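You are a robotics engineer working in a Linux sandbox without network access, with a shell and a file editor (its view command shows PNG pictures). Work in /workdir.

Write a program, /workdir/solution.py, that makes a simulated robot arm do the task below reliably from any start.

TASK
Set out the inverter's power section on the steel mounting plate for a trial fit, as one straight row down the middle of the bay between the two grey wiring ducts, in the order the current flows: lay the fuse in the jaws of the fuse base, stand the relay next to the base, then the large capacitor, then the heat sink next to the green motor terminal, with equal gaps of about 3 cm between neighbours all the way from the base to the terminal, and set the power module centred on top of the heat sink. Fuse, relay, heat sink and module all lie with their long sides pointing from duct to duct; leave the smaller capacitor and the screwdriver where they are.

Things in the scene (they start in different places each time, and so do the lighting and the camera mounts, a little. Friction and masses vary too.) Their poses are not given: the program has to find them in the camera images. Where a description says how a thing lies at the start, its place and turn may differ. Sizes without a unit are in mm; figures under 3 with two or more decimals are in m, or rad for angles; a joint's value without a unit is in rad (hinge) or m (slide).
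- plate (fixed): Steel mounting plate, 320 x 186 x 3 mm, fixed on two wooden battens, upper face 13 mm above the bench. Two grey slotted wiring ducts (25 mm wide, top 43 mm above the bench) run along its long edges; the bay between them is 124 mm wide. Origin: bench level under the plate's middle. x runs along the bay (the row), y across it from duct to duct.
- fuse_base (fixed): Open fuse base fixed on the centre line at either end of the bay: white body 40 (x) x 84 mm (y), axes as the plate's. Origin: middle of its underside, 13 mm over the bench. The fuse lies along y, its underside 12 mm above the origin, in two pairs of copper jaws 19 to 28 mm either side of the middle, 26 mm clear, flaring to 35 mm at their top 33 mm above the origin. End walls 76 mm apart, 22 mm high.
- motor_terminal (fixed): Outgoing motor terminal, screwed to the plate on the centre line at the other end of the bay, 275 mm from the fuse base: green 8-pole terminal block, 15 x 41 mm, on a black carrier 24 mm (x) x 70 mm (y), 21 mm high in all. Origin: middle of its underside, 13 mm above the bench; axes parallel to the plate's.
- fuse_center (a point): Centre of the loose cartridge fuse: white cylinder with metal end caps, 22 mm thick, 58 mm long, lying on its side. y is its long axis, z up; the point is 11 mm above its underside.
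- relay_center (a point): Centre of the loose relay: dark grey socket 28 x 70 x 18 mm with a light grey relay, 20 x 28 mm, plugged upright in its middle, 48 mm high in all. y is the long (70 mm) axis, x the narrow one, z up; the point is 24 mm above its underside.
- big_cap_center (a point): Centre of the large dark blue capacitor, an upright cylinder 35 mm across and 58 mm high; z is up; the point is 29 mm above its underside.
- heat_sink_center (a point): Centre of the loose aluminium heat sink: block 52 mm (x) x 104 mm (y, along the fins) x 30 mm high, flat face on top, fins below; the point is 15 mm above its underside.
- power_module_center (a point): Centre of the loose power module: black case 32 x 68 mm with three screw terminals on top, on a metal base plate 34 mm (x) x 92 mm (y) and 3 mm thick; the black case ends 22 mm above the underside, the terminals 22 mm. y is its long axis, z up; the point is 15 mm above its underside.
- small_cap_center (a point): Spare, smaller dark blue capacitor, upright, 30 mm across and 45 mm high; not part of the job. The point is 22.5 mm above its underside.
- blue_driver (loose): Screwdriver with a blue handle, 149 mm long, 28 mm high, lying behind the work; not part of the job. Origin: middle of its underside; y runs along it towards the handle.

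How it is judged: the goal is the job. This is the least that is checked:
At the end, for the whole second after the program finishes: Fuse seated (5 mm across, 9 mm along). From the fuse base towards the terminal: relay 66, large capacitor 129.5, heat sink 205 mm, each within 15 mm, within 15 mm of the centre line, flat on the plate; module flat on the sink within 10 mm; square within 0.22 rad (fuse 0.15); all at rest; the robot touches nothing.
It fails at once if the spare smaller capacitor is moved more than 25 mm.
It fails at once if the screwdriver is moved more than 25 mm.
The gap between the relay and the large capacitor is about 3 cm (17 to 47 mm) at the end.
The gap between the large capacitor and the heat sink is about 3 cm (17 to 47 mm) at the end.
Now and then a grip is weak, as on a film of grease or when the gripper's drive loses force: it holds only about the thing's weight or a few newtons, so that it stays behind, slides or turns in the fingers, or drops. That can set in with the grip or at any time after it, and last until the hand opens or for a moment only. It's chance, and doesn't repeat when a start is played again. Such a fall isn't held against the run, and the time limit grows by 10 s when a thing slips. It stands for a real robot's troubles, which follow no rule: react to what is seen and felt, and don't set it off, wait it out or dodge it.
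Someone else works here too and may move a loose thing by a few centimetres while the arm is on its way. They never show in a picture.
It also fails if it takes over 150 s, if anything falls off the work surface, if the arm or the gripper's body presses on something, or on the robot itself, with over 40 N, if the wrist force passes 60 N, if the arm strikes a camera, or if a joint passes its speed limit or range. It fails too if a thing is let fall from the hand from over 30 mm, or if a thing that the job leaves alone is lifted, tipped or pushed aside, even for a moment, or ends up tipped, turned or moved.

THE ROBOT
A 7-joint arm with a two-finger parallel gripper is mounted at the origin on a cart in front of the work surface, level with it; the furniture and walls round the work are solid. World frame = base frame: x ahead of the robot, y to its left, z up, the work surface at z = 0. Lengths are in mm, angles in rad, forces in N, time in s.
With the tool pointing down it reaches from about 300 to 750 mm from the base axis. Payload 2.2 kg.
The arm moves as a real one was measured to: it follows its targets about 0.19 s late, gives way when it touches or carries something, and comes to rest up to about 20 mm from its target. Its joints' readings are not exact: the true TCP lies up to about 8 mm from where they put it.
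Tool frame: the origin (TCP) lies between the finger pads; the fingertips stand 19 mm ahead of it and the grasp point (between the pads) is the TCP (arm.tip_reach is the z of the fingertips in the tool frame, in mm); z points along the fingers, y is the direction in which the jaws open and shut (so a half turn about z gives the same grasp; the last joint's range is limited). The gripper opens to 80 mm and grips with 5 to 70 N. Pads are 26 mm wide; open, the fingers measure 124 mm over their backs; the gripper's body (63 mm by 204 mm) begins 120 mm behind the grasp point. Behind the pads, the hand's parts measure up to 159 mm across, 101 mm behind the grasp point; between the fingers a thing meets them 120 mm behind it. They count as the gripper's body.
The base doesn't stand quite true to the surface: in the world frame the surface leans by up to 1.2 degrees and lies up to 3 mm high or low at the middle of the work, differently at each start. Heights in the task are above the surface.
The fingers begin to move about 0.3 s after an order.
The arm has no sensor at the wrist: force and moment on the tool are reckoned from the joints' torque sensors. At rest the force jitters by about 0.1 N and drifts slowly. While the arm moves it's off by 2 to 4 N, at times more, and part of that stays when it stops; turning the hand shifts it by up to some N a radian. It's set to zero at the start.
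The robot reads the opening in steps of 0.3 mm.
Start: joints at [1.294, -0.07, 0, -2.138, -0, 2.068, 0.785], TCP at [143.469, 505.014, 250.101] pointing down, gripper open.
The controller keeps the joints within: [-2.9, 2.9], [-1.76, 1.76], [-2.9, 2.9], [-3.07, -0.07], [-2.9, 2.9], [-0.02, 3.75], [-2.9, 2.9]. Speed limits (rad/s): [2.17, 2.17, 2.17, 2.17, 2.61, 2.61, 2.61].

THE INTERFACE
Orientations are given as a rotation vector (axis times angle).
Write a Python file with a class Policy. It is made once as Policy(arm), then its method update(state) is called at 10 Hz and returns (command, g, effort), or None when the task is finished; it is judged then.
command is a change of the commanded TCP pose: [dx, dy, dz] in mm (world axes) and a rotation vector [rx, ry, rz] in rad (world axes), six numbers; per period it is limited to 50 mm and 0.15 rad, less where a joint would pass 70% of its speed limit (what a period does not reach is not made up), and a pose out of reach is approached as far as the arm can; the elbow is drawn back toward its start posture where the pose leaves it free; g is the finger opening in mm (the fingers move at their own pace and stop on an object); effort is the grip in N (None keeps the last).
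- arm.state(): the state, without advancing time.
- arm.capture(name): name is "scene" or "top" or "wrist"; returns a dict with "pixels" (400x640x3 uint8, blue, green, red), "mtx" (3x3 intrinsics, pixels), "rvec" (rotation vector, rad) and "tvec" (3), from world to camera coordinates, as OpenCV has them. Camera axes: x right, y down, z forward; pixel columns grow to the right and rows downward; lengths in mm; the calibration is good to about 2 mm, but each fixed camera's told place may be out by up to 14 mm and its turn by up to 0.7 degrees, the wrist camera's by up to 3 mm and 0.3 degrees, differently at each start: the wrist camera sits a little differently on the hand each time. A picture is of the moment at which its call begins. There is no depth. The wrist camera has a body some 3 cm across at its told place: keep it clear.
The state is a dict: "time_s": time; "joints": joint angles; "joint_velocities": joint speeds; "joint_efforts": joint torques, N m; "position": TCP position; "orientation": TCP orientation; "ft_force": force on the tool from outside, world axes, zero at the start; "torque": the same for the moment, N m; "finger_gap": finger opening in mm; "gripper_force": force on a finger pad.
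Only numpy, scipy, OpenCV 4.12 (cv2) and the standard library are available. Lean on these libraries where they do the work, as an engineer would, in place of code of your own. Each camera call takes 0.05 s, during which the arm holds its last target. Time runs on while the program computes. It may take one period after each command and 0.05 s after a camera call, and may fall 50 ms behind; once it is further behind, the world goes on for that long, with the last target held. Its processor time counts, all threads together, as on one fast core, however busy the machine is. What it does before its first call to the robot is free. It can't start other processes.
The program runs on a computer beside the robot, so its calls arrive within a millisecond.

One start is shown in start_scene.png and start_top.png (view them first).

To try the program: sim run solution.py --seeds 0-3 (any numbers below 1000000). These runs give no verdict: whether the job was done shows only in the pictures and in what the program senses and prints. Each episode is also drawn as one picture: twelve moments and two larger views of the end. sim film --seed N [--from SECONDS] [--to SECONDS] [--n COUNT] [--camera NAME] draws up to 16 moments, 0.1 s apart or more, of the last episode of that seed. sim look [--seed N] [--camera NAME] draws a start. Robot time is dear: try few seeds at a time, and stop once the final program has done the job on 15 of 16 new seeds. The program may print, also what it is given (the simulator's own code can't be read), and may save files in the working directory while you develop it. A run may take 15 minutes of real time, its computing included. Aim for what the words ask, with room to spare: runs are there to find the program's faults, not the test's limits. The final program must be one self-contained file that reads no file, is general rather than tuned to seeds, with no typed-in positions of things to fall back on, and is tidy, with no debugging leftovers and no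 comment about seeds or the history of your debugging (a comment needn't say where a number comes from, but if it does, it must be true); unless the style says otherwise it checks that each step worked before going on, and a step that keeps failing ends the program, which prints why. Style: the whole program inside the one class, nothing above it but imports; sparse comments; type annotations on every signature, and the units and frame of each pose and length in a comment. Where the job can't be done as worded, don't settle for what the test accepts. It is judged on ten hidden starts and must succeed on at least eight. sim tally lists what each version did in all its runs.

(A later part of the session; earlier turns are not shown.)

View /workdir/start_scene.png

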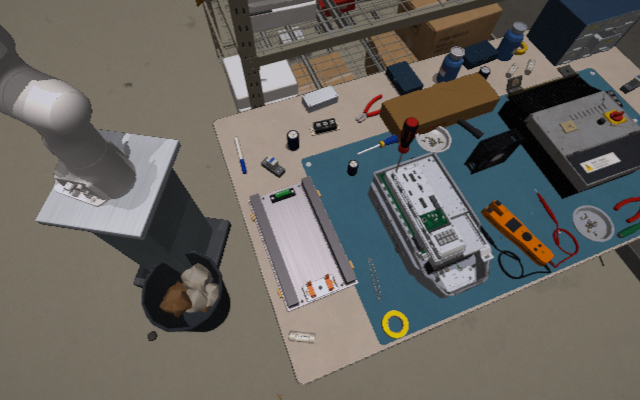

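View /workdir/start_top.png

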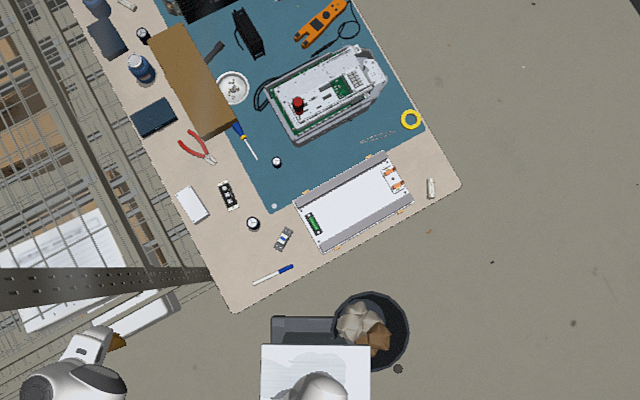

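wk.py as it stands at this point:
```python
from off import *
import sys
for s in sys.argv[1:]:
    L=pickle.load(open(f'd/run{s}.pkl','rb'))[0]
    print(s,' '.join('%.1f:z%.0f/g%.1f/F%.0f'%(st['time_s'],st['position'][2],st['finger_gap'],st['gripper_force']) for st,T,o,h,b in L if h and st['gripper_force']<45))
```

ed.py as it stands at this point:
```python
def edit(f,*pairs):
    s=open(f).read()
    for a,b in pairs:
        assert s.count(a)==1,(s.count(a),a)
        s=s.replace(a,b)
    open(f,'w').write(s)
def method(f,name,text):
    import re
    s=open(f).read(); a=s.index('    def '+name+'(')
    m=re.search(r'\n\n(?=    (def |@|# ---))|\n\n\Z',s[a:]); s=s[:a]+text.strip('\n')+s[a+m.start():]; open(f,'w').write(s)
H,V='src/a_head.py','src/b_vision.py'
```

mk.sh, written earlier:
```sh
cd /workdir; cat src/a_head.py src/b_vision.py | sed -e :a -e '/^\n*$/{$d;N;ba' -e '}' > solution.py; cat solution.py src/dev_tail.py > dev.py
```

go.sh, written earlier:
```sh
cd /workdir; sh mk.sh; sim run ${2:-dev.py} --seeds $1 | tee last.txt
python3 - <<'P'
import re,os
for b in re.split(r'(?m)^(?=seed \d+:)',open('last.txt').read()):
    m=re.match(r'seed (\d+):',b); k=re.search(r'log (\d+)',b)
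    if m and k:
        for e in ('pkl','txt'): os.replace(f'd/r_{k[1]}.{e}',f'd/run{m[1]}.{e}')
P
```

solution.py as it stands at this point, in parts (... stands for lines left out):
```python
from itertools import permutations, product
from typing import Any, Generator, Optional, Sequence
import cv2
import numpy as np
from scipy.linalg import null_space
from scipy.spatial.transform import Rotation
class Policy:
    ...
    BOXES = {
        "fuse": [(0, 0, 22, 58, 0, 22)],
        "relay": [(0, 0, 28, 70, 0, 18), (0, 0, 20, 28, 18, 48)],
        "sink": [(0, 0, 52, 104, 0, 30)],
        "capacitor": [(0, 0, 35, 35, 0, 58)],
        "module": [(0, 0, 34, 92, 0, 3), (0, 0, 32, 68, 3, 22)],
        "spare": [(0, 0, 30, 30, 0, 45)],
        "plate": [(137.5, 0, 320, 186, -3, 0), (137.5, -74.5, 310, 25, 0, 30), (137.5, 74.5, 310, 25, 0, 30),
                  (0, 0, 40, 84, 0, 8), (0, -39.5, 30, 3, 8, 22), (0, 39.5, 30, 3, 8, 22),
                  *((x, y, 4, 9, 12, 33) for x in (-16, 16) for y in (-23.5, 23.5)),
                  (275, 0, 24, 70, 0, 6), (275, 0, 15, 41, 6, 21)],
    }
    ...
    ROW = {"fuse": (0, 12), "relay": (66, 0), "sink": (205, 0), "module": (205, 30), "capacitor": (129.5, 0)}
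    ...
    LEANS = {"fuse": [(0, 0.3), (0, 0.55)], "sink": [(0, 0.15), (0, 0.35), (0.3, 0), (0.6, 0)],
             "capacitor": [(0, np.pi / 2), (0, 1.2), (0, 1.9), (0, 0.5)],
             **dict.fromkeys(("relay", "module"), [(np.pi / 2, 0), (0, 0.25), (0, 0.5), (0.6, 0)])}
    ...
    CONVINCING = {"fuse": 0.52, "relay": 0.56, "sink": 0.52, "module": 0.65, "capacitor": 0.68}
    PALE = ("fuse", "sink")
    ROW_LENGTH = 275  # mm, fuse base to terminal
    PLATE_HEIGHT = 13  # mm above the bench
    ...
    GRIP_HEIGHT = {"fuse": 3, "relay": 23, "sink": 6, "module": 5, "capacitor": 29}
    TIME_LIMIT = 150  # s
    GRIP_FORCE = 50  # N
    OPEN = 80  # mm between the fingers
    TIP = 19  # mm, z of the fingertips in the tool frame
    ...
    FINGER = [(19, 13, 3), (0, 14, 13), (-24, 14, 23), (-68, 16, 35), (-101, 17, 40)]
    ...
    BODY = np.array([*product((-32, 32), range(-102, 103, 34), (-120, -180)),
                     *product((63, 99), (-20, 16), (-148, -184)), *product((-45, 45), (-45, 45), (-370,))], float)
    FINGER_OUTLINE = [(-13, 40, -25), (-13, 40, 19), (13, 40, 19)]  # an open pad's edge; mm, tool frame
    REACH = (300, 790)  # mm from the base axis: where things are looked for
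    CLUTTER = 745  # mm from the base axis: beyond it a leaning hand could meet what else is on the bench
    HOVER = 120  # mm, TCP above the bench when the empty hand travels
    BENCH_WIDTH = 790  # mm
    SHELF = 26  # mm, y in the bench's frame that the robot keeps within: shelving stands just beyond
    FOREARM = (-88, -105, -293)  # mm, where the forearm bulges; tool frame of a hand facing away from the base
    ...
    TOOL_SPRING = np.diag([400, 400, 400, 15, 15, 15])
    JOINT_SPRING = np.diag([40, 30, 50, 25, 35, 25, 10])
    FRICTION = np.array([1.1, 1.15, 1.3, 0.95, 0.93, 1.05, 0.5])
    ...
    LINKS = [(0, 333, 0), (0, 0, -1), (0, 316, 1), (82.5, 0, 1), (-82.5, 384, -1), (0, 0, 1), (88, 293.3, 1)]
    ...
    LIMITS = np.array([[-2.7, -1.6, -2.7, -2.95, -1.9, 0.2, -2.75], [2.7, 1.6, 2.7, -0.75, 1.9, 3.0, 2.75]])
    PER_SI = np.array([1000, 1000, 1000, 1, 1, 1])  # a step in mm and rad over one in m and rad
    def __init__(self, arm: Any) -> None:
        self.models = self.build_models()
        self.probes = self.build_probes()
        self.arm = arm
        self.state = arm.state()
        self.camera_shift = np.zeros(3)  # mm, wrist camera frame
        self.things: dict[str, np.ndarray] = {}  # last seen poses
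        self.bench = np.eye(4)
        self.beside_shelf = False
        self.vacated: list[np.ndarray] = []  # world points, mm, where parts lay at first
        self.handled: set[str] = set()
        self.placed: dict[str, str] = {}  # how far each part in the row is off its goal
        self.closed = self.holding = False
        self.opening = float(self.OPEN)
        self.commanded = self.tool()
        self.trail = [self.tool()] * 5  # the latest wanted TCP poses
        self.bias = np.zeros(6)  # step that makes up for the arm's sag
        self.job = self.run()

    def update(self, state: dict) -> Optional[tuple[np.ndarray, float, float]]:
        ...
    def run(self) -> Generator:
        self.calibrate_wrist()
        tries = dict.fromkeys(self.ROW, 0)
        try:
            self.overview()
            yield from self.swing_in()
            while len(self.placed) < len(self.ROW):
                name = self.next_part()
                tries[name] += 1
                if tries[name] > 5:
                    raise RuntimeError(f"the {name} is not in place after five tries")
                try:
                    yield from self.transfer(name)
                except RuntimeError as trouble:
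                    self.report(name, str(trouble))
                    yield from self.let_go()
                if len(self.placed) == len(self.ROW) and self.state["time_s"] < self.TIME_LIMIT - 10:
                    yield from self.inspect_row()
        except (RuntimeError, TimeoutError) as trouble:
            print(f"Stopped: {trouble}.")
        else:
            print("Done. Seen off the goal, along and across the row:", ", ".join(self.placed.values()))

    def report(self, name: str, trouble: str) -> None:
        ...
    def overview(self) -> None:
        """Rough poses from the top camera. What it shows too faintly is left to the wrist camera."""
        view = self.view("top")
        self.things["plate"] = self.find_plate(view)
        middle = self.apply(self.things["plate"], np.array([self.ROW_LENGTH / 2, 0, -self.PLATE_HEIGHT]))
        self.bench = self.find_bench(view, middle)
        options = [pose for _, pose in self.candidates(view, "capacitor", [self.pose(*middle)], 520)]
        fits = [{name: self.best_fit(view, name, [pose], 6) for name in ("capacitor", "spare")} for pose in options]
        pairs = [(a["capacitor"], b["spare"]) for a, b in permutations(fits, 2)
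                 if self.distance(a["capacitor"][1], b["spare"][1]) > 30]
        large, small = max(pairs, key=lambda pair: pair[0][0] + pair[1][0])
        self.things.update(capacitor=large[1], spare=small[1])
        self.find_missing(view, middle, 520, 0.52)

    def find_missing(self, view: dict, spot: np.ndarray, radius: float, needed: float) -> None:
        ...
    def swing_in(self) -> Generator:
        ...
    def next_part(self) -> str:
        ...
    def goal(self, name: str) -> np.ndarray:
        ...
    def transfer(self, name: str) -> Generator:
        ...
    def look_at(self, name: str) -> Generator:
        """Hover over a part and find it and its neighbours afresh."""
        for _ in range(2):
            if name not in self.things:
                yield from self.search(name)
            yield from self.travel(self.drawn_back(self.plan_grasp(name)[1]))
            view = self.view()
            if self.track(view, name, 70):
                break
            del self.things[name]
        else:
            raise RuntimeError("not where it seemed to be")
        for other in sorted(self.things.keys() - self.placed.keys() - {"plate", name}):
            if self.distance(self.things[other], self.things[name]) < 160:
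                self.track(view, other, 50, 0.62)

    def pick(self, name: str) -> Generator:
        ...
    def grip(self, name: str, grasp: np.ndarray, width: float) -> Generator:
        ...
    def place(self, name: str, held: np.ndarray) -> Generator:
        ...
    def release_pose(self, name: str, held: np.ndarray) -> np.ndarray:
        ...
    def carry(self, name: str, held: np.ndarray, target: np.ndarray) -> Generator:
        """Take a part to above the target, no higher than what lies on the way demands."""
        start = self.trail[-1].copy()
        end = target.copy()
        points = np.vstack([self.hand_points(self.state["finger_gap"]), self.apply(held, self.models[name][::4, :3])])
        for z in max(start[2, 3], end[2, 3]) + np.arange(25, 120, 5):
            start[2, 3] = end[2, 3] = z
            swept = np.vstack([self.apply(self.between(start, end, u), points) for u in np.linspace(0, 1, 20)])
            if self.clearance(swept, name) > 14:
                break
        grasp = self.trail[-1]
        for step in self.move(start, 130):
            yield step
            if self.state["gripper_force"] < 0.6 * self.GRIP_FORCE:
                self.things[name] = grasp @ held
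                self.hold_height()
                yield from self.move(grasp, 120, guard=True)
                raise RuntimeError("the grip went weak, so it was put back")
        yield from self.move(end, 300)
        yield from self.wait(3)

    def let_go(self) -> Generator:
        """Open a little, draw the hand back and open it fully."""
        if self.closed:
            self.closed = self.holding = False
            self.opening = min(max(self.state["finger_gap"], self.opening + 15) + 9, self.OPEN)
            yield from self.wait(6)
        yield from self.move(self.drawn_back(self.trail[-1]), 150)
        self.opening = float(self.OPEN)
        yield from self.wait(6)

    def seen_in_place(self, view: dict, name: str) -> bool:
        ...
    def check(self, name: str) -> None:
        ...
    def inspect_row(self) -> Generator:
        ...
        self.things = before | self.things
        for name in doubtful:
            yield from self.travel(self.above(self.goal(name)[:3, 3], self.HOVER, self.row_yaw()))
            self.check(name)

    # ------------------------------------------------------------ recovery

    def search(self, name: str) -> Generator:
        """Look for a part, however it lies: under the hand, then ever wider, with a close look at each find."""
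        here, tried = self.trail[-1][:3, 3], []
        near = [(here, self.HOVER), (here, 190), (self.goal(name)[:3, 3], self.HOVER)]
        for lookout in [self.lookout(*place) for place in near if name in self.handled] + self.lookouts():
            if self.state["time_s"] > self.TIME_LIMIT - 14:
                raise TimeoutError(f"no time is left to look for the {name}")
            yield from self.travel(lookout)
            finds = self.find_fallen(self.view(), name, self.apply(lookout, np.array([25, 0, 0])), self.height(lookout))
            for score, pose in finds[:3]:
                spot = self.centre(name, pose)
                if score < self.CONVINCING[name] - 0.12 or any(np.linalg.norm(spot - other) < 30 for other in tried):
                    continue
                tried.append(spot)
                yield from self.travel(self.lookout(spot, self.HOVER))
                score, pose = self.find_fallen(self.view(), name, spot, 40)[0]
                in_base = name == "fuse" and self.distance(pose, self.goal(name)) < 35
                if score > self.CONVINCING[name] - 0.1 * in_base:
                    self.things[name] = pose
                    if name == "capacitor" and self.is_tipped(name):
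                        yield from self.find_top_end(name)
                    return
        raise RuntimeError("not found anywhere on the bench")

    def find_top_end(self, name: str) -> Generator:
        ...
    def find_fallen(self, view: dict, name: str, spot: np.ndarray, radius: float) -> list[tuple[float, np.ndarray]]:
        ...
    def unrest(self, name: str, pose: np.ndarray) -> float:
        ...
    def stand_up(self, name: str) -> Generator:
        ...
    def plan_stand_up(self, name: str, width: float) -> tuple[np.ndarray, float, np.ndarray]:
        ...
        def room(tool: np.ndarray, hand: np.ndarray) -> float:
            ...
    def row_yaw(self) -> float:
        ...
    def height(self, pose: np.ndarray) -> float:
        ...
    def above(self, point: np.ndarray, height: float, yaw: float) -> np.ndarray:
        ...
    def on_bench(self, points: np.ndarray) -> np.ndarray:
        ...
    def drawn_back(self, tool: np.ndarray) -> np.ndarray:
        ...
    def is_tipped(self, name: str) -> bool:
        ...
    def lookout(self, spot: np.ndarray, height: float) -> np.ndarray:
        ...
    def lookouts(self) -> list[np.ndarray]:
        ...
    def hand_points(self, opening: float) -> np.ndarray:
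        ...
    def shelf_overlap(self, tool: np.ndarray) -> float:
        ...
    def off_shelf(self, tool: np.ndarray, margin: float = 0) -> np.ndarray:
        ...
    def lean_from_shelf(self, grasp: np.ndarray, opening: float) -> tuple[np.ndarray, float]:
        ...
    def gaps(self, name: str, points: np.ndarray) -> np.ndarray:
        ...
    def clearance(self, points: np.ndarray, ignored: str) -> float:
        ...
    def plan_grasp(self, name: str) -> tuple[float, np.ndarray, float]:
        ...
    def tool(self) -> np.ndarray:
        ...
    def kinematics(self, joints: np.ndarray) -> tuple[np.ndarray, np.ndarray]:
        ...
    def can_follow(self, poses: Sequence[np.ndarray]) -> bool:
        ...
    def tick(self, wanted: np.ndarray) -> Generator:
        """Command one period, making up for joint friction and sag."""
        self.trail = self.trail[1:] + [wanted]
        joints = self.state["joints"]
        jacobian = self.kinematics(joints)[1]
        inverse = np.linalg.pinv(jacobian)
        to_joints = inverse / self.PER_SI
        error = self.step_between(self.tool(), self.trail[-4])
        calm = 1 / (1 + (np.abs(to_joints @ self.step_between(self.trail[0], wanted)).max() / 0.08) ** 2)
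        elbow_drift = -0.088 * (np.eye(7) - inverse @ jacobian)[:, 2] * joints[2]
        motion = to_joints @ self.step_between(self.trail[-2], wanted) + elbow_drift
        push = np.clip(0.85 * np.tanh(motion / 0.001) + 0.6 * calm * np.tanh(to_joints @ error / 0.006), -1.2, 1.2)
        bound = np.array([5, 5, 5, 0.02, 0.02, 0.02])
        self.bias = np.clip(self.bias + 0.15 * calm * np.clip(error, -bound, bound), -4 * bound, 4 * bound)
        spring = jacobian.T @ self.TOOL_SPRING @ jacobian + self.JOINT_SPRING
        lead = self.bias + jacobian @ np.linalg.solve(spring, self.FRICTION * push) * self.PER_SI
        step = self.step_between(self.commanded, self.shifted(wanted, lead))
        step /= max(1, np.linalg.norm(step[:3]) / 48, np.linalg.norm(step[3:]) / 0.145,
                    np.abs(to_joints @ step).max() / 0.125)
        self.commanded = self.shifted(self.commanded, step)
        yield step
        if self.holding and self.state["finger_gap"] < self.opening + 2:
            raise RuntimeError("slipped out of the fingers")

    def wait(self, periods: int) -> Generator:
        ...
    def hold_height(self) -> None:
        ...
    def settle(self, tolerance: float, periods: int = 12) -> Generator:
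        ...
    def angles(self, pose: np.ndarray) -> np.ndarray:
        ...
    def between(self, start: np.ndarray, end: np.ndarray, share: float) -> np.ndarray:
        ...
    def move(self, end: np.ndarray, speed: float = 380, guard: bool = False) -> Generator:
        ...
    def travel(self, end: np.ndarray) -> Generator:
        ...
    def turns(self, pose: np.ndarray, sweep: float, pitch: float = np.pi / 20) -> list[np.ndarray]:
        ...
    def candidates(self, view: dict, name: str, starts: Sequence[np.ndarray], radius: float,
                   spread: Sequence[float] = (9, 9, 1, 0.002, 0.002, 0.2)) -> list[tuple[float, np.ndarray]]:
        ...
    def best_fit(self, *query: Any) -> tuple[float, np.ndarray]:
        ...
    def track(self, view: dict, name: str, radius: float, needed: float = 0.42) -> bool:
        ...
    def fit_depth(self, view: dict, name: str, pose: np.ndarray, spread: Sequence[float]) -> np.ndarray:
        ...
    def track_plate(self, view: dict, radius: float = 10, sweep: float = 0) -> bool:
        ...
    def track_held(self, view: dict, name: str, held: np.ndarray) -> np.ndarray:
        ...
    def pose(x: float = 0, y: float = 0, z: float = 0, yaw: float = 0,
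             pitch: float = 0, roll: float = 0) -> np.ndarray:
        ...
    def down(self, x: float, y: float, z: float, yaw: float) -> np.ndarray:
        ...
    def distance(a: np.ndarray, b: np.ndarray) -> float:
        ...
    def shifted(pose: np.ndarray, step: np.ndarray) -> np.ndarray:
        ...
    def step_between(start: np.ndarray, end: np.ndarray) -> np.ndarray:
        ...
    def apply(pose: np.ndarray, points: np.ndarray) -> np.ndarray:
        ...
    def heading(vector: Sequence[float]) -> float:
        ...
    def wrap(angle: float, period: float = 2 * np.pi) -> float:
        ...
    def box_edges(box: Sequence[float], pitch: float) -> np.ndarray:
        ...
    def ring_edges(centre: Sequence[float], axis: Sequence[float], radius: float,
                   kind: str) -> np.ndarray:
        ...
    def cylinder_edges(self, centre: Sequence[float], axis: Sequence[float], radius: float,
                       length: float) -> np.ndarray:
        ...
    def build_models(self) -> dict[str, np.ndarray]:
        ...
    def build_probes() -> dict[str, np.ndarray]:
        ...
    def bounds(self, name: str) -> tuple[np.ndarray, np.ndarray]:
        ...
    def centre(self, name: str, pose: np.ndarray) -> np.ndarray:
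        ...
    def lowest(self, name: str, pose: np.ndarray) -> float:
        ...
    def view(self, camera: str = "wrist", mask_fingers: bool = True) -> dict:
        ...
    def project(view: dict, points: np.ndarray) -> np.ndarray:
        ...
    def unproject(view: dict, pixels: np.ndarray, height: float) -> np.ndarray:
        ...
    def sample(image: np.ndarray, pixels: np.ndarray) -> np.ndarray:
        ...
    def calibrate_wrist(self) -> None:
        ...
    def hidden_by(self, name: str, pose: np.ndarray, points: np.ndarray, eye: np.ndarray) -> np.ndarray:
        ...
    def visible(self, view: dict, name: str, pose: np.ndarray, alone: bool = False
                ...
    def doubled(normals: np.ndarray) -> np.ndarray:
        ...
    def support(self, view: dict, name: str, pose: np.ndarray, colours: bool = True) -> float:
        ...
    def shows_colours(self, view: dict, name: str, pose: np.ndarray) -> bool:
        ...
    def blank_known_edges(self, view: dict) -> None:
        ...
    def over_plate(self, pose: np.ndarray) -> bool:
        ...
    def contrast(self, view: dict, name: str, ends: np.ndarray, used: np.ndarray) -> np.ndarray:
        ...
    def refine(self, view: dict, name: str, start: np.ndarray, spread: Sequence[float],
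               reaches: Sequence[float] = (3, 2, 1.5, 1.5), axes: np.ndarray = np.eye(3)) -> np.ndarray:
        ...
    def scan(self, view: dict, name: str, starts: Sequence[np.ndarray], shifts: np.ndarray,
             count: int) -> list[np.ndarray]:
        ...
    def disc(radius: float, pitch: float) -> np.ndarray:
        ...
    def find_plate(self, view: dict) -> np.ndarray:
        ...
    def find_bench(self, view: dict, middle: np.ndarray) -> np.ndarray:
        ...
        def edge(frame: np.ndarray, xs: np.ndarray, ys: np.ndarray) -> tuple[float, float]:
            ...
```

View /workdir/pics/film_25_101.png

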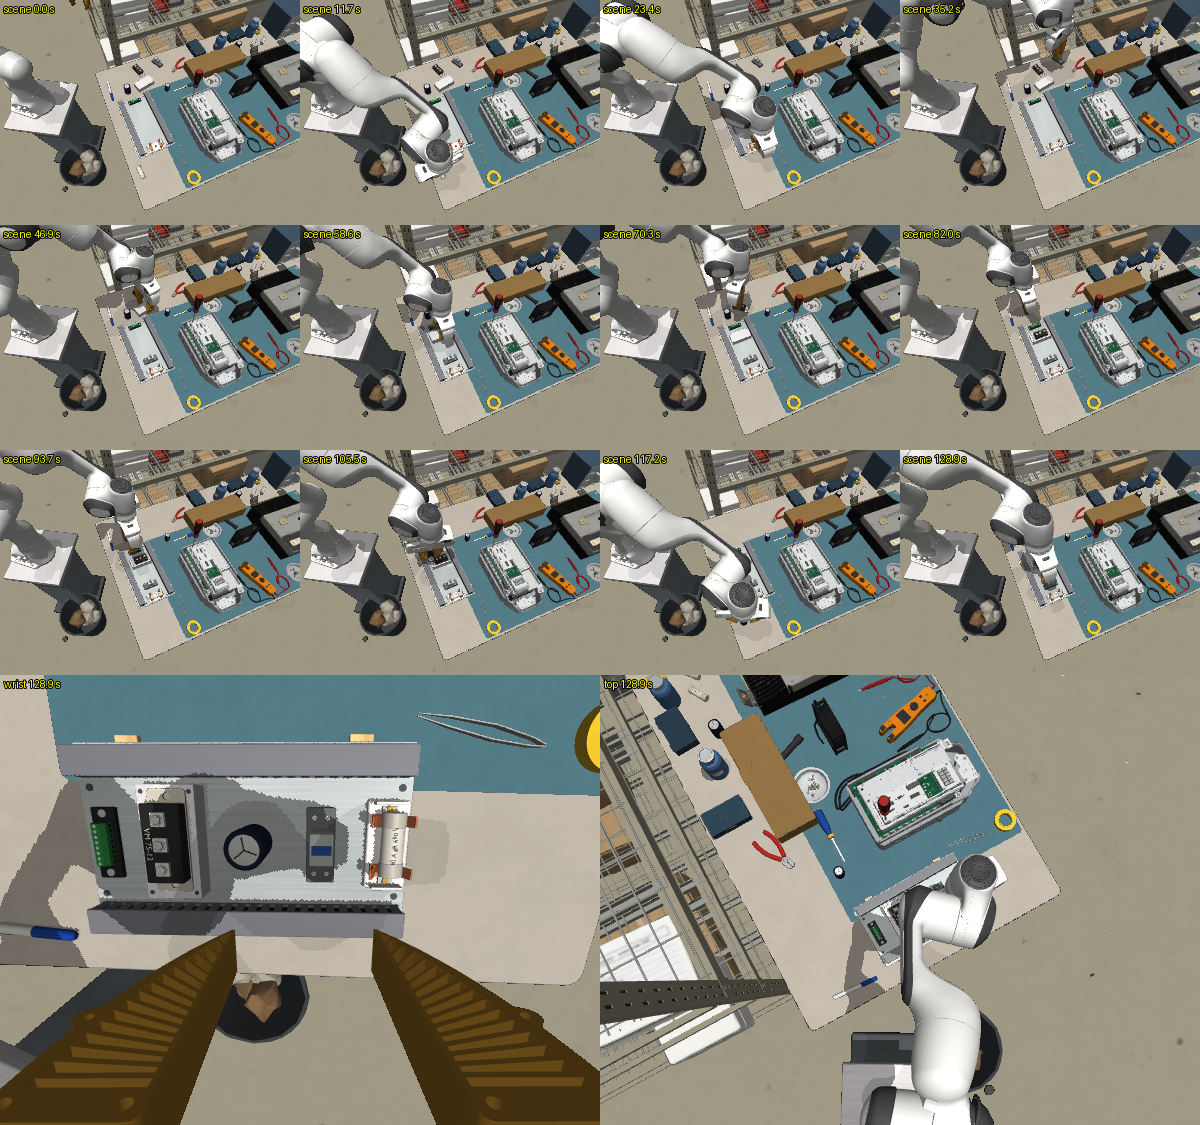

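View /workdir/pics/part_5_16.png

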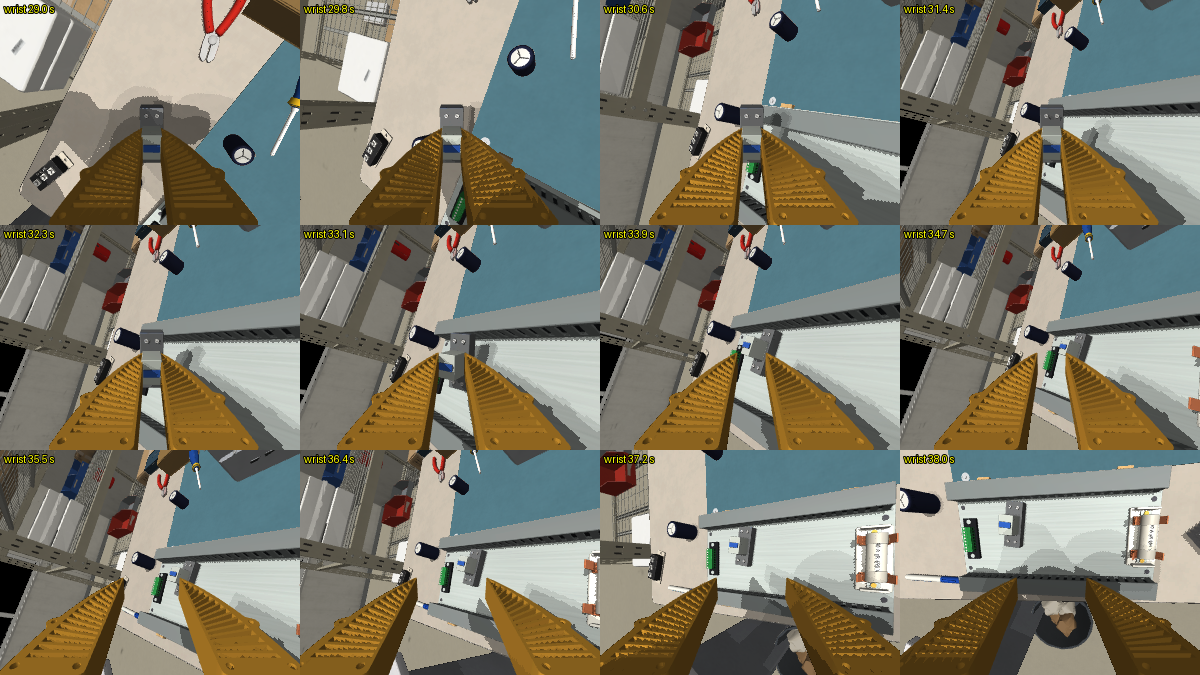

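```bash
cd /workdir && export OMP_NUM_THREADS=1 && sh go.sh 52,21,103,104; python3 wk.py 52 21 103 104; grep -h GRIP d/run52.txt d/run21.txt d/run103.txt d/run104.txt
```

```text
seed 52: ran (77.03 s, 2.23 s of it while the program computed)
  peaks (forces smoothed over 0.04 s; joint_speed as a share of its limit): {'wrist_N': 9.74, 'joint_speed': 0.43}
  printed:
    log 56349
    Done. Seen off the goal, along and across the row: capacitor +0.8 -1.8 mm +0.00 rad, module +0.1 -2.0 mm +0.01 rad, sink -1.1 -1.2 mm +0.00 rad, relay +0.1 -1.0 mm -0.01 rad, fuse +0.2 -2.4 mm +0.11 rad
    log 56349
seed 21: ran (84.65 s, 2.15 s of it while the program computed)
  peaks (forces smoothed over 0.04 s; joint_speed as a share of its limit): {'wrist_N': 6.99, 'joint_speed': 0.51}
  printed:
    log 109445
    40 s, sink: the grip went weak, so it was put back.
    Done. Seen off the goal, along and across the row: capacitor -1.0 +1.0 mm +0.00 rad, module +1.2 +1.1 mm +0.00 rad, sink +3.2 -0.4 mm -0.00 rad, relay +1.3 +1.2 mm -0.02 rad, fuse +0.9 +0.8 mm -0.02 rad
    log 109445
seed 103: ran (75.08 s, 2.48 s of it while the program computed)
  peaks (forces smoothed over 0.04 s; joint_speed as a share of its limit): {'wrist_N': 10.18, 'joint_speed': 0.48}; upsets: ['relay was moved 18 mm at 4.3 s']
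  printed:
    log 336868
    Done. Seen off the goal, along and across the row: capacitor +0.5 +1.4 mm +0.00 rad, module +1.0 +1.7 mm -0.00 rad, sink +0.6 +1.0 mm -0.00 rad, relay -0.5 +0.5 mm +0.00 rad, fuse -0.0 +1.8 mm +0.01 rad
    log 336868
seed 104: ran (86.54 s, 2.24 s of it while the program computed)
  peaks (forces smoothed over 0.04 s; joint_speed as a share of its limit): {'wrist_N': 8.66, 'joint_speed': 0.5}
  printed:
    log 415400
    40 s, sink: the grip went weak, so it was put back.
    Done. Seen off the goal, along and across the row: capacitor -0.9 -0.1 mm +0.00 rad, module -0.6 -0.7 mm -0.00 rad, sink +0.5 -0.4 mm -0.00 rad, relay -0.1 -0.1 mm +0.01 rad, fuse +2.8 +2.4 mm -0.03 rad
    log 415400
seed 21 drawn, picture: /workdir/pics/film_29_21.png
seed 52 drawn, picture: /workdir/pics/film_29_52.png
seed 103 drawn, picture: /workdir/pics/film_29_103.png
seed 104 drawn, picture: /workdir/pics/film_29_104.png
4 run
52 
21 40.3:z30/g50.1/F16
103 
104 40.2:z25/g50.4/F12
10.0 v4 GRIP fuse open 44 room 37.4
26.4 v10 GRIP relay open 42 room 39.9
39.3 v16 GRIP sink open 74 room 69.1
54.0 v22 GRIP module open 54 room 30.2
65.4 v28 GRIP capacitor open 57 room 24.6
9.6 v4 GRIP fuse open 34 room 5.6
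23.9 v10 GRIP relay open 42 room 19.0
38.2 v16 GRIP sink open 74 room 75.1
44.7 v18 GRIP sink open 74 room 75.4
59.3 v24 GRIP module open 54 room 41.1
72.0 v30 GRIP capacitor open 57 room 99.5
9.1 v4 GRIP fuse open 44 room 28.1
21.5 v10 GRIP relay open 42 room 85.7
35.5 v16 GRIP sink open 74 room 18.0
48.5 v22 GRIP module open 54 room 56.2
61.5 v28 GRIP capacitor open 57 room 156.0
9.5 v4 GRIP fuse open 44 room 10.8
23.5 v10 GRIP relay open 42 room 61.5
38.1 v16 GRIP sink open 74 room 88.9
44.6 v18 GRIP sink open 74 room 89.3
59.4 v24 GRIP module open 54 room 25.7
73.5 v30 GRIP capacitor open 57 room 70.1
```

```bash
cd /workdir && export OMP_NUM_THREADS=1 && python3 - <<'E'
from ed import *
edit(H,("""            if self.distance(self.things[other], self.things[name]) < 160:
""","""            pose = self.things[other]
            if self.distance(pose, self.things[name]) < 160 or self.visible(view, other, pose)[3] > 0.7:
"""),
("""                    self.report(name, str(trouble))
                    yield from self.let_go()
""","""                    self.report(name, str(trouble))
                    yield from self.back_off()
"""),
("""    def search(self""",'''    def back_off(self) -> Generator:
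        """Free the hand after a failed step, first lowering what it still holds."""
        if self.holding:
            yield from self.move(self.pose(z=-self.height(self.trail[-1])) @ self.trail[-1], 60, guard=True)
        yield from self.let_go()

    def search(self'''),
("""                yield from self.move(grasp, 120, guard=True)
""","""                yield from self.move(grasp, 120, guard=True)
                self.holding = False
"""),
("""            raise RuntimeError("slipped out""","""            self.holding = False
            raise RuntimeError("slipped out"""),
("""", ".join(self.placed.values()))""","""", ".join(map(self.placed.get, self.ROW)))"""),
("""        large, small = max(pairs,""","""        if not pairs:
            raise RuntimeError("the top camera does not show two capacitors")
        large, small = max(pairs,"""))
E
sh mk.sh; awk 'length>120{print FILENAME":"FNR": "length}' solution.py; wc -l solution.py; python3 -m pyflakes solution.py 2>&1 | head; sed -n 1,420p solution.py
```

```text
1227 solution.py
from itertools import permutations, product
from typing import Any, Generator, Optional, Sequence

import cv2
import numpy as np
from scipy.linalg import null_space
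from scipy.spatial.transform import Rotation


class Policy:
    """Sets out the inverter's power section in one row on the mounting plate.

    Lengths are in mm, angles in rad, forces in N. A pose is a 4x4 matrix into the world frame
    unless noted; a step is a world shift and a world rotation vector. A part's own frame has its
    origin in the middle of its underside, y along it and z up. The plate's frame has its origin
    under the middle of the fuse base, on the plate's face, with x towards the motor terminal. The
    bench's frame has its origin at its front left corner, with x along its left edge and y to the left.
    """

    # Solid boxes: centre x, centre y, size x, size y, bottom, top; mm, each thing's own frame.
    BOXES = {
        "fuse": [(0, 0, 22, 58, 0, 22)],
        "relay": [(0, 0, 28, 70, 0, 18), (0, 0, 20, 28, 18, 48)],
        "sink": [(0, 0, 52, 104, 0, 30)],
        "capacitor": [(0, 0, 35, 35, 0, 58)],
        "module": [(0, 0, 34, 92, 0, 3), (0, 0, 32, 68, 3, 22)],
        "spare": [(0, 0, 30, 30, 0, 45)],
        "plate": [(137.5, 0, 320, 186, -3, 0), (137.5, -74.5, 310, 25, 0, 30), (137.5, 74.5, 310, 25, 0, 30),
                  (0, 0, 40, 84, 0, 8), (0, -39.5, 30, 3, 8, 22), (0, 39.5, 30, 3, 8, 22),
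                  *((x, y, 4, 9, 12, 33) for x in (-16, 16) for y in (-23.5, 23.5)),
                  (275, 0, 24, 70, 0, 6), (275, 0, 15, 41, 6, 21)],
    }
    # Where each part goes: x and z in mm, plate frame. The sink is laid before the taller
    # capacitor, which would leave no room for the fingers beside it.
    ROW = {"fuse": (0, 12), "relay": (66, 0), "sink": (205, 0), "module": (205, 30), "capacitor": (129.5, 0)}
    # Pitch and roll, rad, of the ways in which a fallen part can come to rest other than upright.
    LEANS = {"fuse": [(0, 0.3), (0, 0.55)], "sink": [(0, 0.15), (0, 0.35), (0.3, 0), (0.6, 0)],
             "capacitor": [(0, np.pi / 2), (0, 1.2), (0, 1.9), (0, 0.5)],
             **dict.fromkeys(("relay", "module"), [(np.pi / 2, 0), (0, 0.25), (0, 0.5), (0.6, 0)])}
    # The support at which a find is believed to be the fallen part.
    CONVINCING = {"fuse": 0.52, "relay": 0.56, "sink": 0.52, "module": 0.65, "capacitor": 0.68}
    PALE = ("fuse", "sink")
    ROW_LENGTH = 275  # mm, fuse base to terminal
    PLATE_HEIGHT = 13  # mm above the bench
    # Height of the fingertips in a grasp: mm above the part's underside.
    GRIP_HEIGHT = {"fuse": 3, "relay": 23, "sink": 6, "module": 5, "capacitor": 29}
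    TIME_LIMIT = 150  # s
    GRIP_FORCE = 50  # N
    OPEN = 80  # mm between the fingers
    TIP = 19  # mm, z of the fingertips in the tool frame
    # A finger's sections: z, half width in x, thickness in y; mm, tool frame.
    FINGER = [(19, 13, 3), (0, 14, 13), (-24, 14, 23), (-68, 16, 35), (-101, 17, 40)]
    # Points on the gripper's body, the wrist camera and the last joint's housing: mm, tool frame.
    BODY = np.array([*product((-32, 32), range(-102, 103, 34), (-120, -180)),
                     *product((63, 99), (-20, 16), (-148, -184)), *product((-45, 45), (-45, 45), (-370,))], float)
    FINGER_OUTLINE = [(-13, 40, -25), (-13, 40, 19), (13, 40, 19)]  # an open pad's edge; mm, tool frame
    REACH = (300, 790)  # mm from the base axis: where things are looked for
    CLUTTER = 745  # mm from the base axis: beyond it a leaning hand could meet what else is on the bench
    HOVER = 120  # mm, TCP above the bench when the empty hand travels
    BENCH_WIDTH = 790  # mm
    SHELF = 26  # mm, y in the bench's frame that the robot keeps within: shelving stands just beyond
    FOREARM = (-88, -105, -293)  # mm, where the forearm bulges; tool frame of a hand facing away from the base
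    # The arm's give: springs at the TCP (N/m, N m/rad), springs (N m/rad) and friction (N m) at the joints.
    TOOL_SPRING = np.diag([400, 400, 400, 15, 15, 15])
    JOINT_SPRING = np.diag([40, 30, 50, 25, 35, 25, 10])
    FRICTION = np.array([1.1, 1.15, 1.3, 0.95, 0.93, 1.05, 0.5])
    # Modified Denavit-Hartenberg links: a (mm), d (mm), sine of the twist. The last ends at the TCP.
    LINKS = [(0, 333, 0), (0, 0, -1), (0, 316, 1), (82.5, 0, 1), (-82.5, 384, -1), (0, 0, 1), (88, 293.3, 1)]
    # Lowest and highest joint angles for planned moves, rad.
    LIMITS = np.array([[-2.7, -1.6, -2.7, -2.95, -1.9, 0.2, -2.75], [2.7, 1.6, 2.7, -0.75, 1.9, 3.0, 2.75]])
    PER_SI = np.array([1000, 1000, 1000, 1, 1, 1])  # a step in mm and rad over one in m and rad

    def __init__(self, arm: Any) -> None:
        self.models = self.build_models()
        self.probes = self.build_probes()
        self.arm = arm
        self.state = arm.state()
        self.camera_shift = np.zeros(3)  # mm, wrist camera frame
        self.things: dict[str, np.ndarray] = {}  # last seen poses
        self.bench = np.eye(4)
        self.beside_shelf = False
        self.vacated: list[np.ndarray] = []  # world points, mm, where parts lay at first
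        self.handled: set[str] = set()
        self.placed: dict[str, str] = {}  # how far each part in the row is off its goal
        self.closed = self.holding = False
        self.opening = float(self.OPEN)
        self.commanded = self.tool()
        self.trail = [self.tool()] * 5  # the latest wanted TCP poses
        self.bias = np.zeros(6)  # step that makes up for the arm's sag
        self.job = self.run()

    def update(self, state: dict) -> Optional[tuple[np.ndarray, float, float]]:
        self.state = state
        step = next(self.job, None)
        return None if step is None else (step, self.opening, self.GRIP_FORCE)

    # ------------------------------------------------------------ the job

    def run(self) -> Generator:
        self.calibrate_wrist()
        tries = dict.fromkeys(self.ROW, 0)
        try:
            self.overview()
            yield from self.swing_in()
            while len(self.placed) < len(self.ROW):
                name = self.next_part()
                tries[name] += 1
                if tries[name] > 5:
                    raise RuntimeError(f"the {name} is not in place after five tries")
                try:
                    yield from self.transfer(name)
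                except RuntimeError as trouble:
                    self.report(name, str(trouble))
                    yield from self.back_off()
                if len(self.placed) == len(self.ROW) and self.state["time_s"] < self.TIME_LIMIT - 10:
                    yield from self.inspect_row()
        except (RuntimeError, TimeoutError) as trouble:
            print(f"Stopped: {trouble}.")
        else:
            print("Done. Seen off the goal, along and across the row:", ", ".join(map(self.placed.get, self.ROW)))

    def report(self, name: str, trouble: str) -> None:
        print(f"{self.state['time_s']:.0f} s, {name}: {trouble}.")

    def overview(self) -> None:
        """Rough poses from the top camera. What it shows too faintly is left to the wrist camera."""
        view = self.view("top")
        self.things["plate"] = self.find_plate(view)
        middle = self.apply(self.things["plate"], np.array([self.ROW_LENGTH / 2, 0, -self.PLATE_HEIGHT]))
        self.bench = self.find_bench(view, middle)
        options = [pose for _, pose in self.candidates(view, "capacitor", [self.pose(*middle)], 520)]
        fits = [{name: self.best_fit(view, name, [pose], 6) for name in ("capacitor", "spare")} for pose in options]
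        pairs = [(a["capacitor"], b["spare"]) for a, b in permutations(fits, 2)
                 if self.distance(a["capacitor"][1], b["spare"][1]) > 30]
        if not pairs:
            raise RuntimeError("the top camera does not show two capacitors")
        large, small = max(pairs, key=lambda pair: pair[0][0] + pair[1][0])
        self.things.update(capacitor=large[1], spare=small[1])
        self.find_missing(view, middle, 520, 0.52)

    def find_missing(self, view: dict, spot: np.ndarray, radius: float, needed: float) -> None:
        """Look for the parts not yet found, upright on the bench within `radius` mm of a world point."""
        start = self.pose(*self.above(spot, 0, 0)[:3, 3])
        for name in ("capacitor", "relay", "module", "sink", "fuse"):
            if name not in self.things:
                score, pose = self.best_fit(view, name, self.turns(start, np.pi * (name != "capacitor")), radius)
                if score > needed - 0.07 * (name == "fuse"):
                    self.things[name] = pose

    def swing_in(self) -> Generator:
        """Swing to the bench close to the base, clear of the shelving, and take a first close look."""
        x, y, z = self.state["position"]
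        lookout = self.lookouts()[0]
        start, end = self.heading((x, y)), self.heading(lookout[:3, 3])
        radius = self.REACH[0] + 45
        for azimuth in (start - 0.1, end):
            yield from self.move(self.down(radius * np.cos(azimuth), radius * np.sin(azimuth), z, azimuth))
        self.beside_shelf = True
        yield from self.move(lookout)
        yield from self.wait(3)
        view = self.view()
        rough = self.things["plate"]
        if not self.track_plate(view, 45, 0.05):
            raise RuntimeError("the plate is not where the top camera saw it")
        correction = self.things["plate"] @ np.linalg.inv(rough)
        self.bench = correction @ self.bench
        for name in self.things.keys() - {"plate"}:
            self.things[name] = correction @ self.things[name]
        for name in sorted(self.things.keys() - {"plate"}):
            if not self.track(view, name, 15, 0.55) and name in self.ROW:
                if self.visible(view, name, self.things[name])[3] > 0.8:
                    del self.things[name]
        self.find_missing(view, lookout[:3, 3], 260, 0.6)
        self.vacated = [pose[:3, 3] for name, pose in self.things.items() if name in self.ROW]

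    def next_part(self) -> str:
        """The first part still to be laid that the fingers have room to take."""
        todo = [name for name in self.ROW if name not in self.placed and (name != "module" or "sink" in self.placed)]
        return max(todo, key=lambda name: min(self.plan_grasp(name)[0], 5) if name in self.things else 5)

    def goal(self, name: str) -> np.ndarray:
        x, z = self.ROW[name]
        if name == "module":
            return self.things["sink"] @ self.pose(z=z)
        return self.things["plate"] @ self.pose(x, 0, z)

    def transfer(self, name: str) -> Generator:
        yield from self.look_at(name)
        if self.is_tipped(name):
            yield from self.stand_up(name)
            return
        held = yield from self.pick(name)
        yield from self.place(name, held)
        self.check(name)

    def look_at(self, name: str) -> Generator:
        """Hover over a part and find it and its neighbours afresh."""
        for _ in range(2):
            if name not in self.things:
                yield from self.search(name)
            yield from self.travel(self.drawn_back(self.plan_grasp(name)[1]))
            view = self.view()
            if self.track(view, name, 70):
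                break
            del self.things[name]
        else:
            raise RuntimeError("not where it seemed to be")
        for other in sorted(self.things.keys() - self.placed.keys() - {"plate", name}):
            pose = self.things[other]
            if self.distance(pose, self.things[name]) < 160 or self.visible(view, other, pose)[3] > 0.7:
                self.track(view, other, 50, 0.62)

    def pick(self, name: str) -> Generator:
        """Close in on a part by sight and grip it. Returns its pose in the tool frame."""
        *_, width, _, _, top = self.BOXES[name][-1]
        for attempt in range(5):
            _, grasp, opening = self.plan_grasp(name)
            ready = grasp @ self.pose(z=self.GRIP_HEIGHT[name] - top - 14)
            miss = self.step_between(self.trail[-1], ready)
            aside, askew = np.linalg.norm(miss[:2]), np.linalg.norm(miss[3:])
            if aside > 14 or askew > 0.25:
                yield from self.travel(self.drawn_back(grasp))
            self.opening = opening
            yield from self.wait(int(abs(self.state["finger_gap"] - opening) / 12))
            yield from self.move(ready, 200, guard=True)
            if attempt and aside < 5 and askew < 0.1:
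                yield from self.settle(1.5, 8)
                return (yield from self.grip(name, grasp, width))
            yield from self.settle(2.5, 6)
            if not self.track(self.view(), name, 60):
                raise RuntimeError("lost from sight under the hand")
        raise RuntimeError("could not line up the fingers")

    def grip(self, name: str, grasp: np.ndarray, width: float) -> Generator:
        """Go in to the grasp and close on `width` mm. Returns the part's pose in the tool frame."""
        self.handled.add(name)
        yield from self.move(grasp, 70, guard=True)
        yield from self.settle(1.5, 4)
        if self.distance(self.tool(), grasp) > 9:
            raise RuntimeError("the hand met something on the way in")
        self.opening = width - 15
        self.closed = True
        yield from self.wait(4)
        for _ in range(10):
            gap = self.state["finger_gap"]
            yield from self.wait(1)
            if gap - self.state["finger_gap"] < 0.4:
                break
        pose = self.things.pop(name)
        if abs(self.state["finger_gap"] - width) > 8:
            raise RuntimeError(f"the fingers closed to {self.state['finger_gap']:.0f} mm, not {width} mm")
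        self.holding = True
        return np.linalg.inv(self.tool()) @ pose

    def place(self, name: str, held: np.ndarray) -> Generator:
        """Carry a part, whose pose in the tool frame is `held`, to its goal and set it down by sight."""
        yield from self.carry(name, held, self.release_pose(name, held))
        standoff = self.pose(z=27 if name == "fuse" else 15)
        for attempt in range(3):
            for tolerance, periods in ((3.0, 7), (1.2, 12)):
                view = self.view()
                held = self.track_held(view, name, held)
                self.things[name] = view["tool"] @ held
                self.track_plate(view)
                del self.things[name]
                target = self.release_pose(name, held)
                if np.linalg.norm((target - self.tool())[:2, 3]) > 6:
                    yield from self.move(self.pose(z=self.trail[-1][2, 3] - target[2, 3]) @ target, 120)
                    yield from self.settle(3.0, 6)
                yield from self.move(standoff @ target, 120, guard=True)
                yield from self.settle(tolerance, periods)
            # A part that still hangs askew is pressed on until it pivots flat between the pads.
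            askew = self.centre(name, target @ held)[2] - self.centre(name, self.goal(name))[2]
            yield from self.move(self.pose(z=-max(askew, 3)) @ target, 50, guard=True)
            yield from self.settle(2.0, 4)
            held = self.track_held(self.view(), name, held)
            short = self.state["position"][2] - self.release_pose(name, held)[2, 3]
            if attempt == 2 or short < (7 if name == "fuse" else 12):
                break
            self.report(name, "caught on something above its place")
            yield from self.move(standoff @ self.tool())
            yield from self.wait(3)
        self.things[name] = self.tool() @ held
        self.hold_height()
        yield from self.let_go()

    def release_pose(self, name: str, held: np.ndarray) -> np.ndarray:
        """The TCP pose that rests a held part on its goal, leaning as far as is safe to undo its tilt."""
        x, y, z = held[:3, 2]
        pitch = np.clip(np.arctan2(x, -z), -0.12, 0.22)
        roll = 0 if name == "fuse" else np.clip(-np.arctan2(y, -z), -0.35, 0.35)
        tool = self.down(0, 0, 0, 0) @ self.pose(pitch=pitch, roll=roll)
        skew = 0 if name == "capacitor" else self.wrap(self.heading((tool @ held)[:3, 0]) - np.pi / 2, np.pi)
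        tool = self.pose(yaw=self.row_yaw() - skew) @ tool
        tool[:3, 3] = self.goal(name)[:3, 3] - np.r_[self.centre(name, tool @ held)[:2], self.lowest(name, tool @ held)]
        return tool

    def carry(self, name: str, held: np.ndarray, target: np.ndarray) -> Generator:
        """Take a part to above the target, no higher than what lies on the way demands."""
        start = self.trail[-1].copy()
        end = target.copy()
        points = np.vstack([self.hand_points(self.state["finger_gap"]), self.apply(held, self.models[name][::4, :3])])
        for z in max(start[2, 3], end[2, 3]) + np.arange(25, 120, 5):
            start[2, 3] = end[2, 3] = z
            swept = np.vstack([self.apply(self.between(start, end, u), points) for u in np.linspace(0, 1, 20)])
            if self.clearance(swept, name) > 14:
                break
        grasp = self.trail[-1]
        for step in self.move(start, 130):
            yield step
            if self.state["gripper_force"] < 0.6 * self.GRIP_FORCE:
                self.things[name] = grasp @ held
                self.hold_height()
                yield from self.move(grasp, 120, guard=True)
                self.holding = False
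                raise RuntimeError("the grip went weak, so it was put back")
        yield from self.move(end, 300)
        yield from self.wait(3)

    def let_go(self) -> Generator:
        """Open a little, draw the hand back and open it fully."""
        if self.closed:
            self.closed = self.holding = False
            self.opening = min(max(self.state["finger_gap"], self.opening + 15) + 9, self.OPEN)
            yield from self.wait(6)
        yield from self.move(self.drawn_back(self.trail[-1]), 150)
        self.opening = float(self.OPEN)
        yield from self.wait(6)

    def seen_in_place(self, view: dict, name: str) -> bool:
        """Look for a part at its goal and note the outcome."""
        goal = self.goal(name)
        score, pose = self.best_fit(view, name, self.turns(goal, 0.5), 14, (4, 4, 0.3, 0.002, 0.002, 0.2))
        self.placed.pop(name, None)
        self.things.pop(name, None)
        if score > (0.3 if name == "fuse" else 0.45):
            self.things[name] = pose
            off = np.linalg.inv(goal) @ pose
            along, across = off[:2, 3]
            turn = 0.0 if name == "capacitor" else self.wrap(self.heading(off[:3, 0]), np.pi)
            if abs(along) < (4.5 if name == "fuse" else 6.5) and abs(across) < 6.5 and abs(turn) < 0.12:
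                self.placed[name] = f"{name} {along:+.1f} {across:+.1f} mm {turn:+.2f} rad"
        return name in self.placed

    def check(self, name: str) -> None:
        view = self.view()
        self.track_plate(view)
        if not self.seen_in_place(view, name):
            self.report(name, "not seen in its place")

    def inspect_row(self) -> Generator:
        """Look over the whole row, and closely at any part in doubt."""
        spot = self.apply(self.things["plate"], np.array([80, 0, 0]))
        yield from self.travel(self.above(spot, 190, self.row_yaw()) @ self.pose(-45))
        view = self.view()
        self.track_plate(view)
        before = self.things.copy()
        doubtful = [name for name in reversed(self.ROW) if not self.seen_in_place(view, name)]
        self.things = before | self.things
        for name in doubtful:
            yield from self.travel(self.above(self.goal(name)[:3, 3], self.HOVER, self.row_yaw()))
            self.check(name)

    # ------------------------------------------------------------ recovery

    def back_off(self) -> Generator:
        """Free the hand after a failed step, first lowering what it still holds."""
        if self.holding:
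            yield from self.move(self.pose(z=-self.height(self.trail[-1])) @ self.trail[-1], 60, guard=True)
        yield from self.let_go()

    def search(self, name: str) -> Generator:
        """Look for a part, however it lies: under the hand, then ever wider, with a close look at each find."""
        here, tried = self.trail[-1][:3, 3], []
        near = [(here, self.HOVER), (here, 190), (self.goal(name)[:3, 3], self.HOVER)]
        for lookout in [self.lookout(*place) for place in near if name in self.handled] + self.lookouts():
            if self.state["time_s"] > self.TIME_LIMIT - 14:
                raise TimeoutError(f"no time is left to look for the {name}")
            yield from self.travel(lookout)
            finds = self.find_fallen(self.view(), name, self.apply(lookout, np.array([25, 0, 0])), self.height(lookout))
            for score, pose in finds[:3]:
                spot = self.centre(name, pose)
                if score < self.CONVINCING[name] - 0.12 or any(np.linalg.norm(spot - other) < 30 for other in tried):
                    continue
                tried.append(spot)
                yield from self.travel(self.lookout(spot, self.HOVER))
                score, pose = self.find_fallen(self.view(), name, spot, 40)[0]
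                in_base = name == "fuse" and self.distance(pose, self.goal(name)) < 35
                if score > self.CONVINCING[name] - 0.1 * in_base:
                    self.things[name] = pose
                    if name == "capacitor" and self.is_tipped(name):
                        yield from self.find_top_end(name)
                    return
        raise RuntimeError("not found anywhere on the bench")

    def find_top_end(self, name: str) -> Generator:
        """From above, a cylinder on its side looks the same both ways round, so look at one end."""
        ends = [self.things[name], self.things[name] @ self.pose(z=self.BOXES[name][-1][5], roll=np.pi)]
        ends.sort(key=lambda end: end[:3, 2] @ self.bench[:3, :3] @ (-1, 1, -3))
        yield from self.travel(self.lookout(self.apply(ends[0], np.array([0, 0, 150])), self.HOVER))
        self.things[name] = ends[0]
        if not self.track(self.view(), name, 15, 0.66):
            self.things[name] = ends[1]

    def find_fallen(self, view: dict, name: str, spot: np.ndarray, radius: float) -> list[tuple[float, np.ndarray]]:
        """Resting poses with their support, the likeliest first, within `radius` mm of a world point."""
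        self.track_plate(view)
        self.blank_known_edges(view)
        spot = self.above(spot, 0, 0)[:3, 3]
        level = self.disc(radius, 2 + radius / 250) @ self.things["plate"][:3, :3].T
        level = level[self.on_bench(spot + level)]
        shifts = level.copy()
        for inside, top in self.PLATE_HEIGHT + np.array([(-2, 0), (6, 12), (28, 30)]):
            gaps = [self.gaps(other, spot + level + (0, 0, inside)) for other in self.things]
            under = np.min(gaps, axis=0) < 0
            shifts[under] = level[under] + (0, 0, top)
        found = [(0.0, np.eye(4))]
        if not len(shifts):
            return found
        for pitch, roll in [(0, 0)] + (self.LEANS[name] if name in self.handled else []):
```

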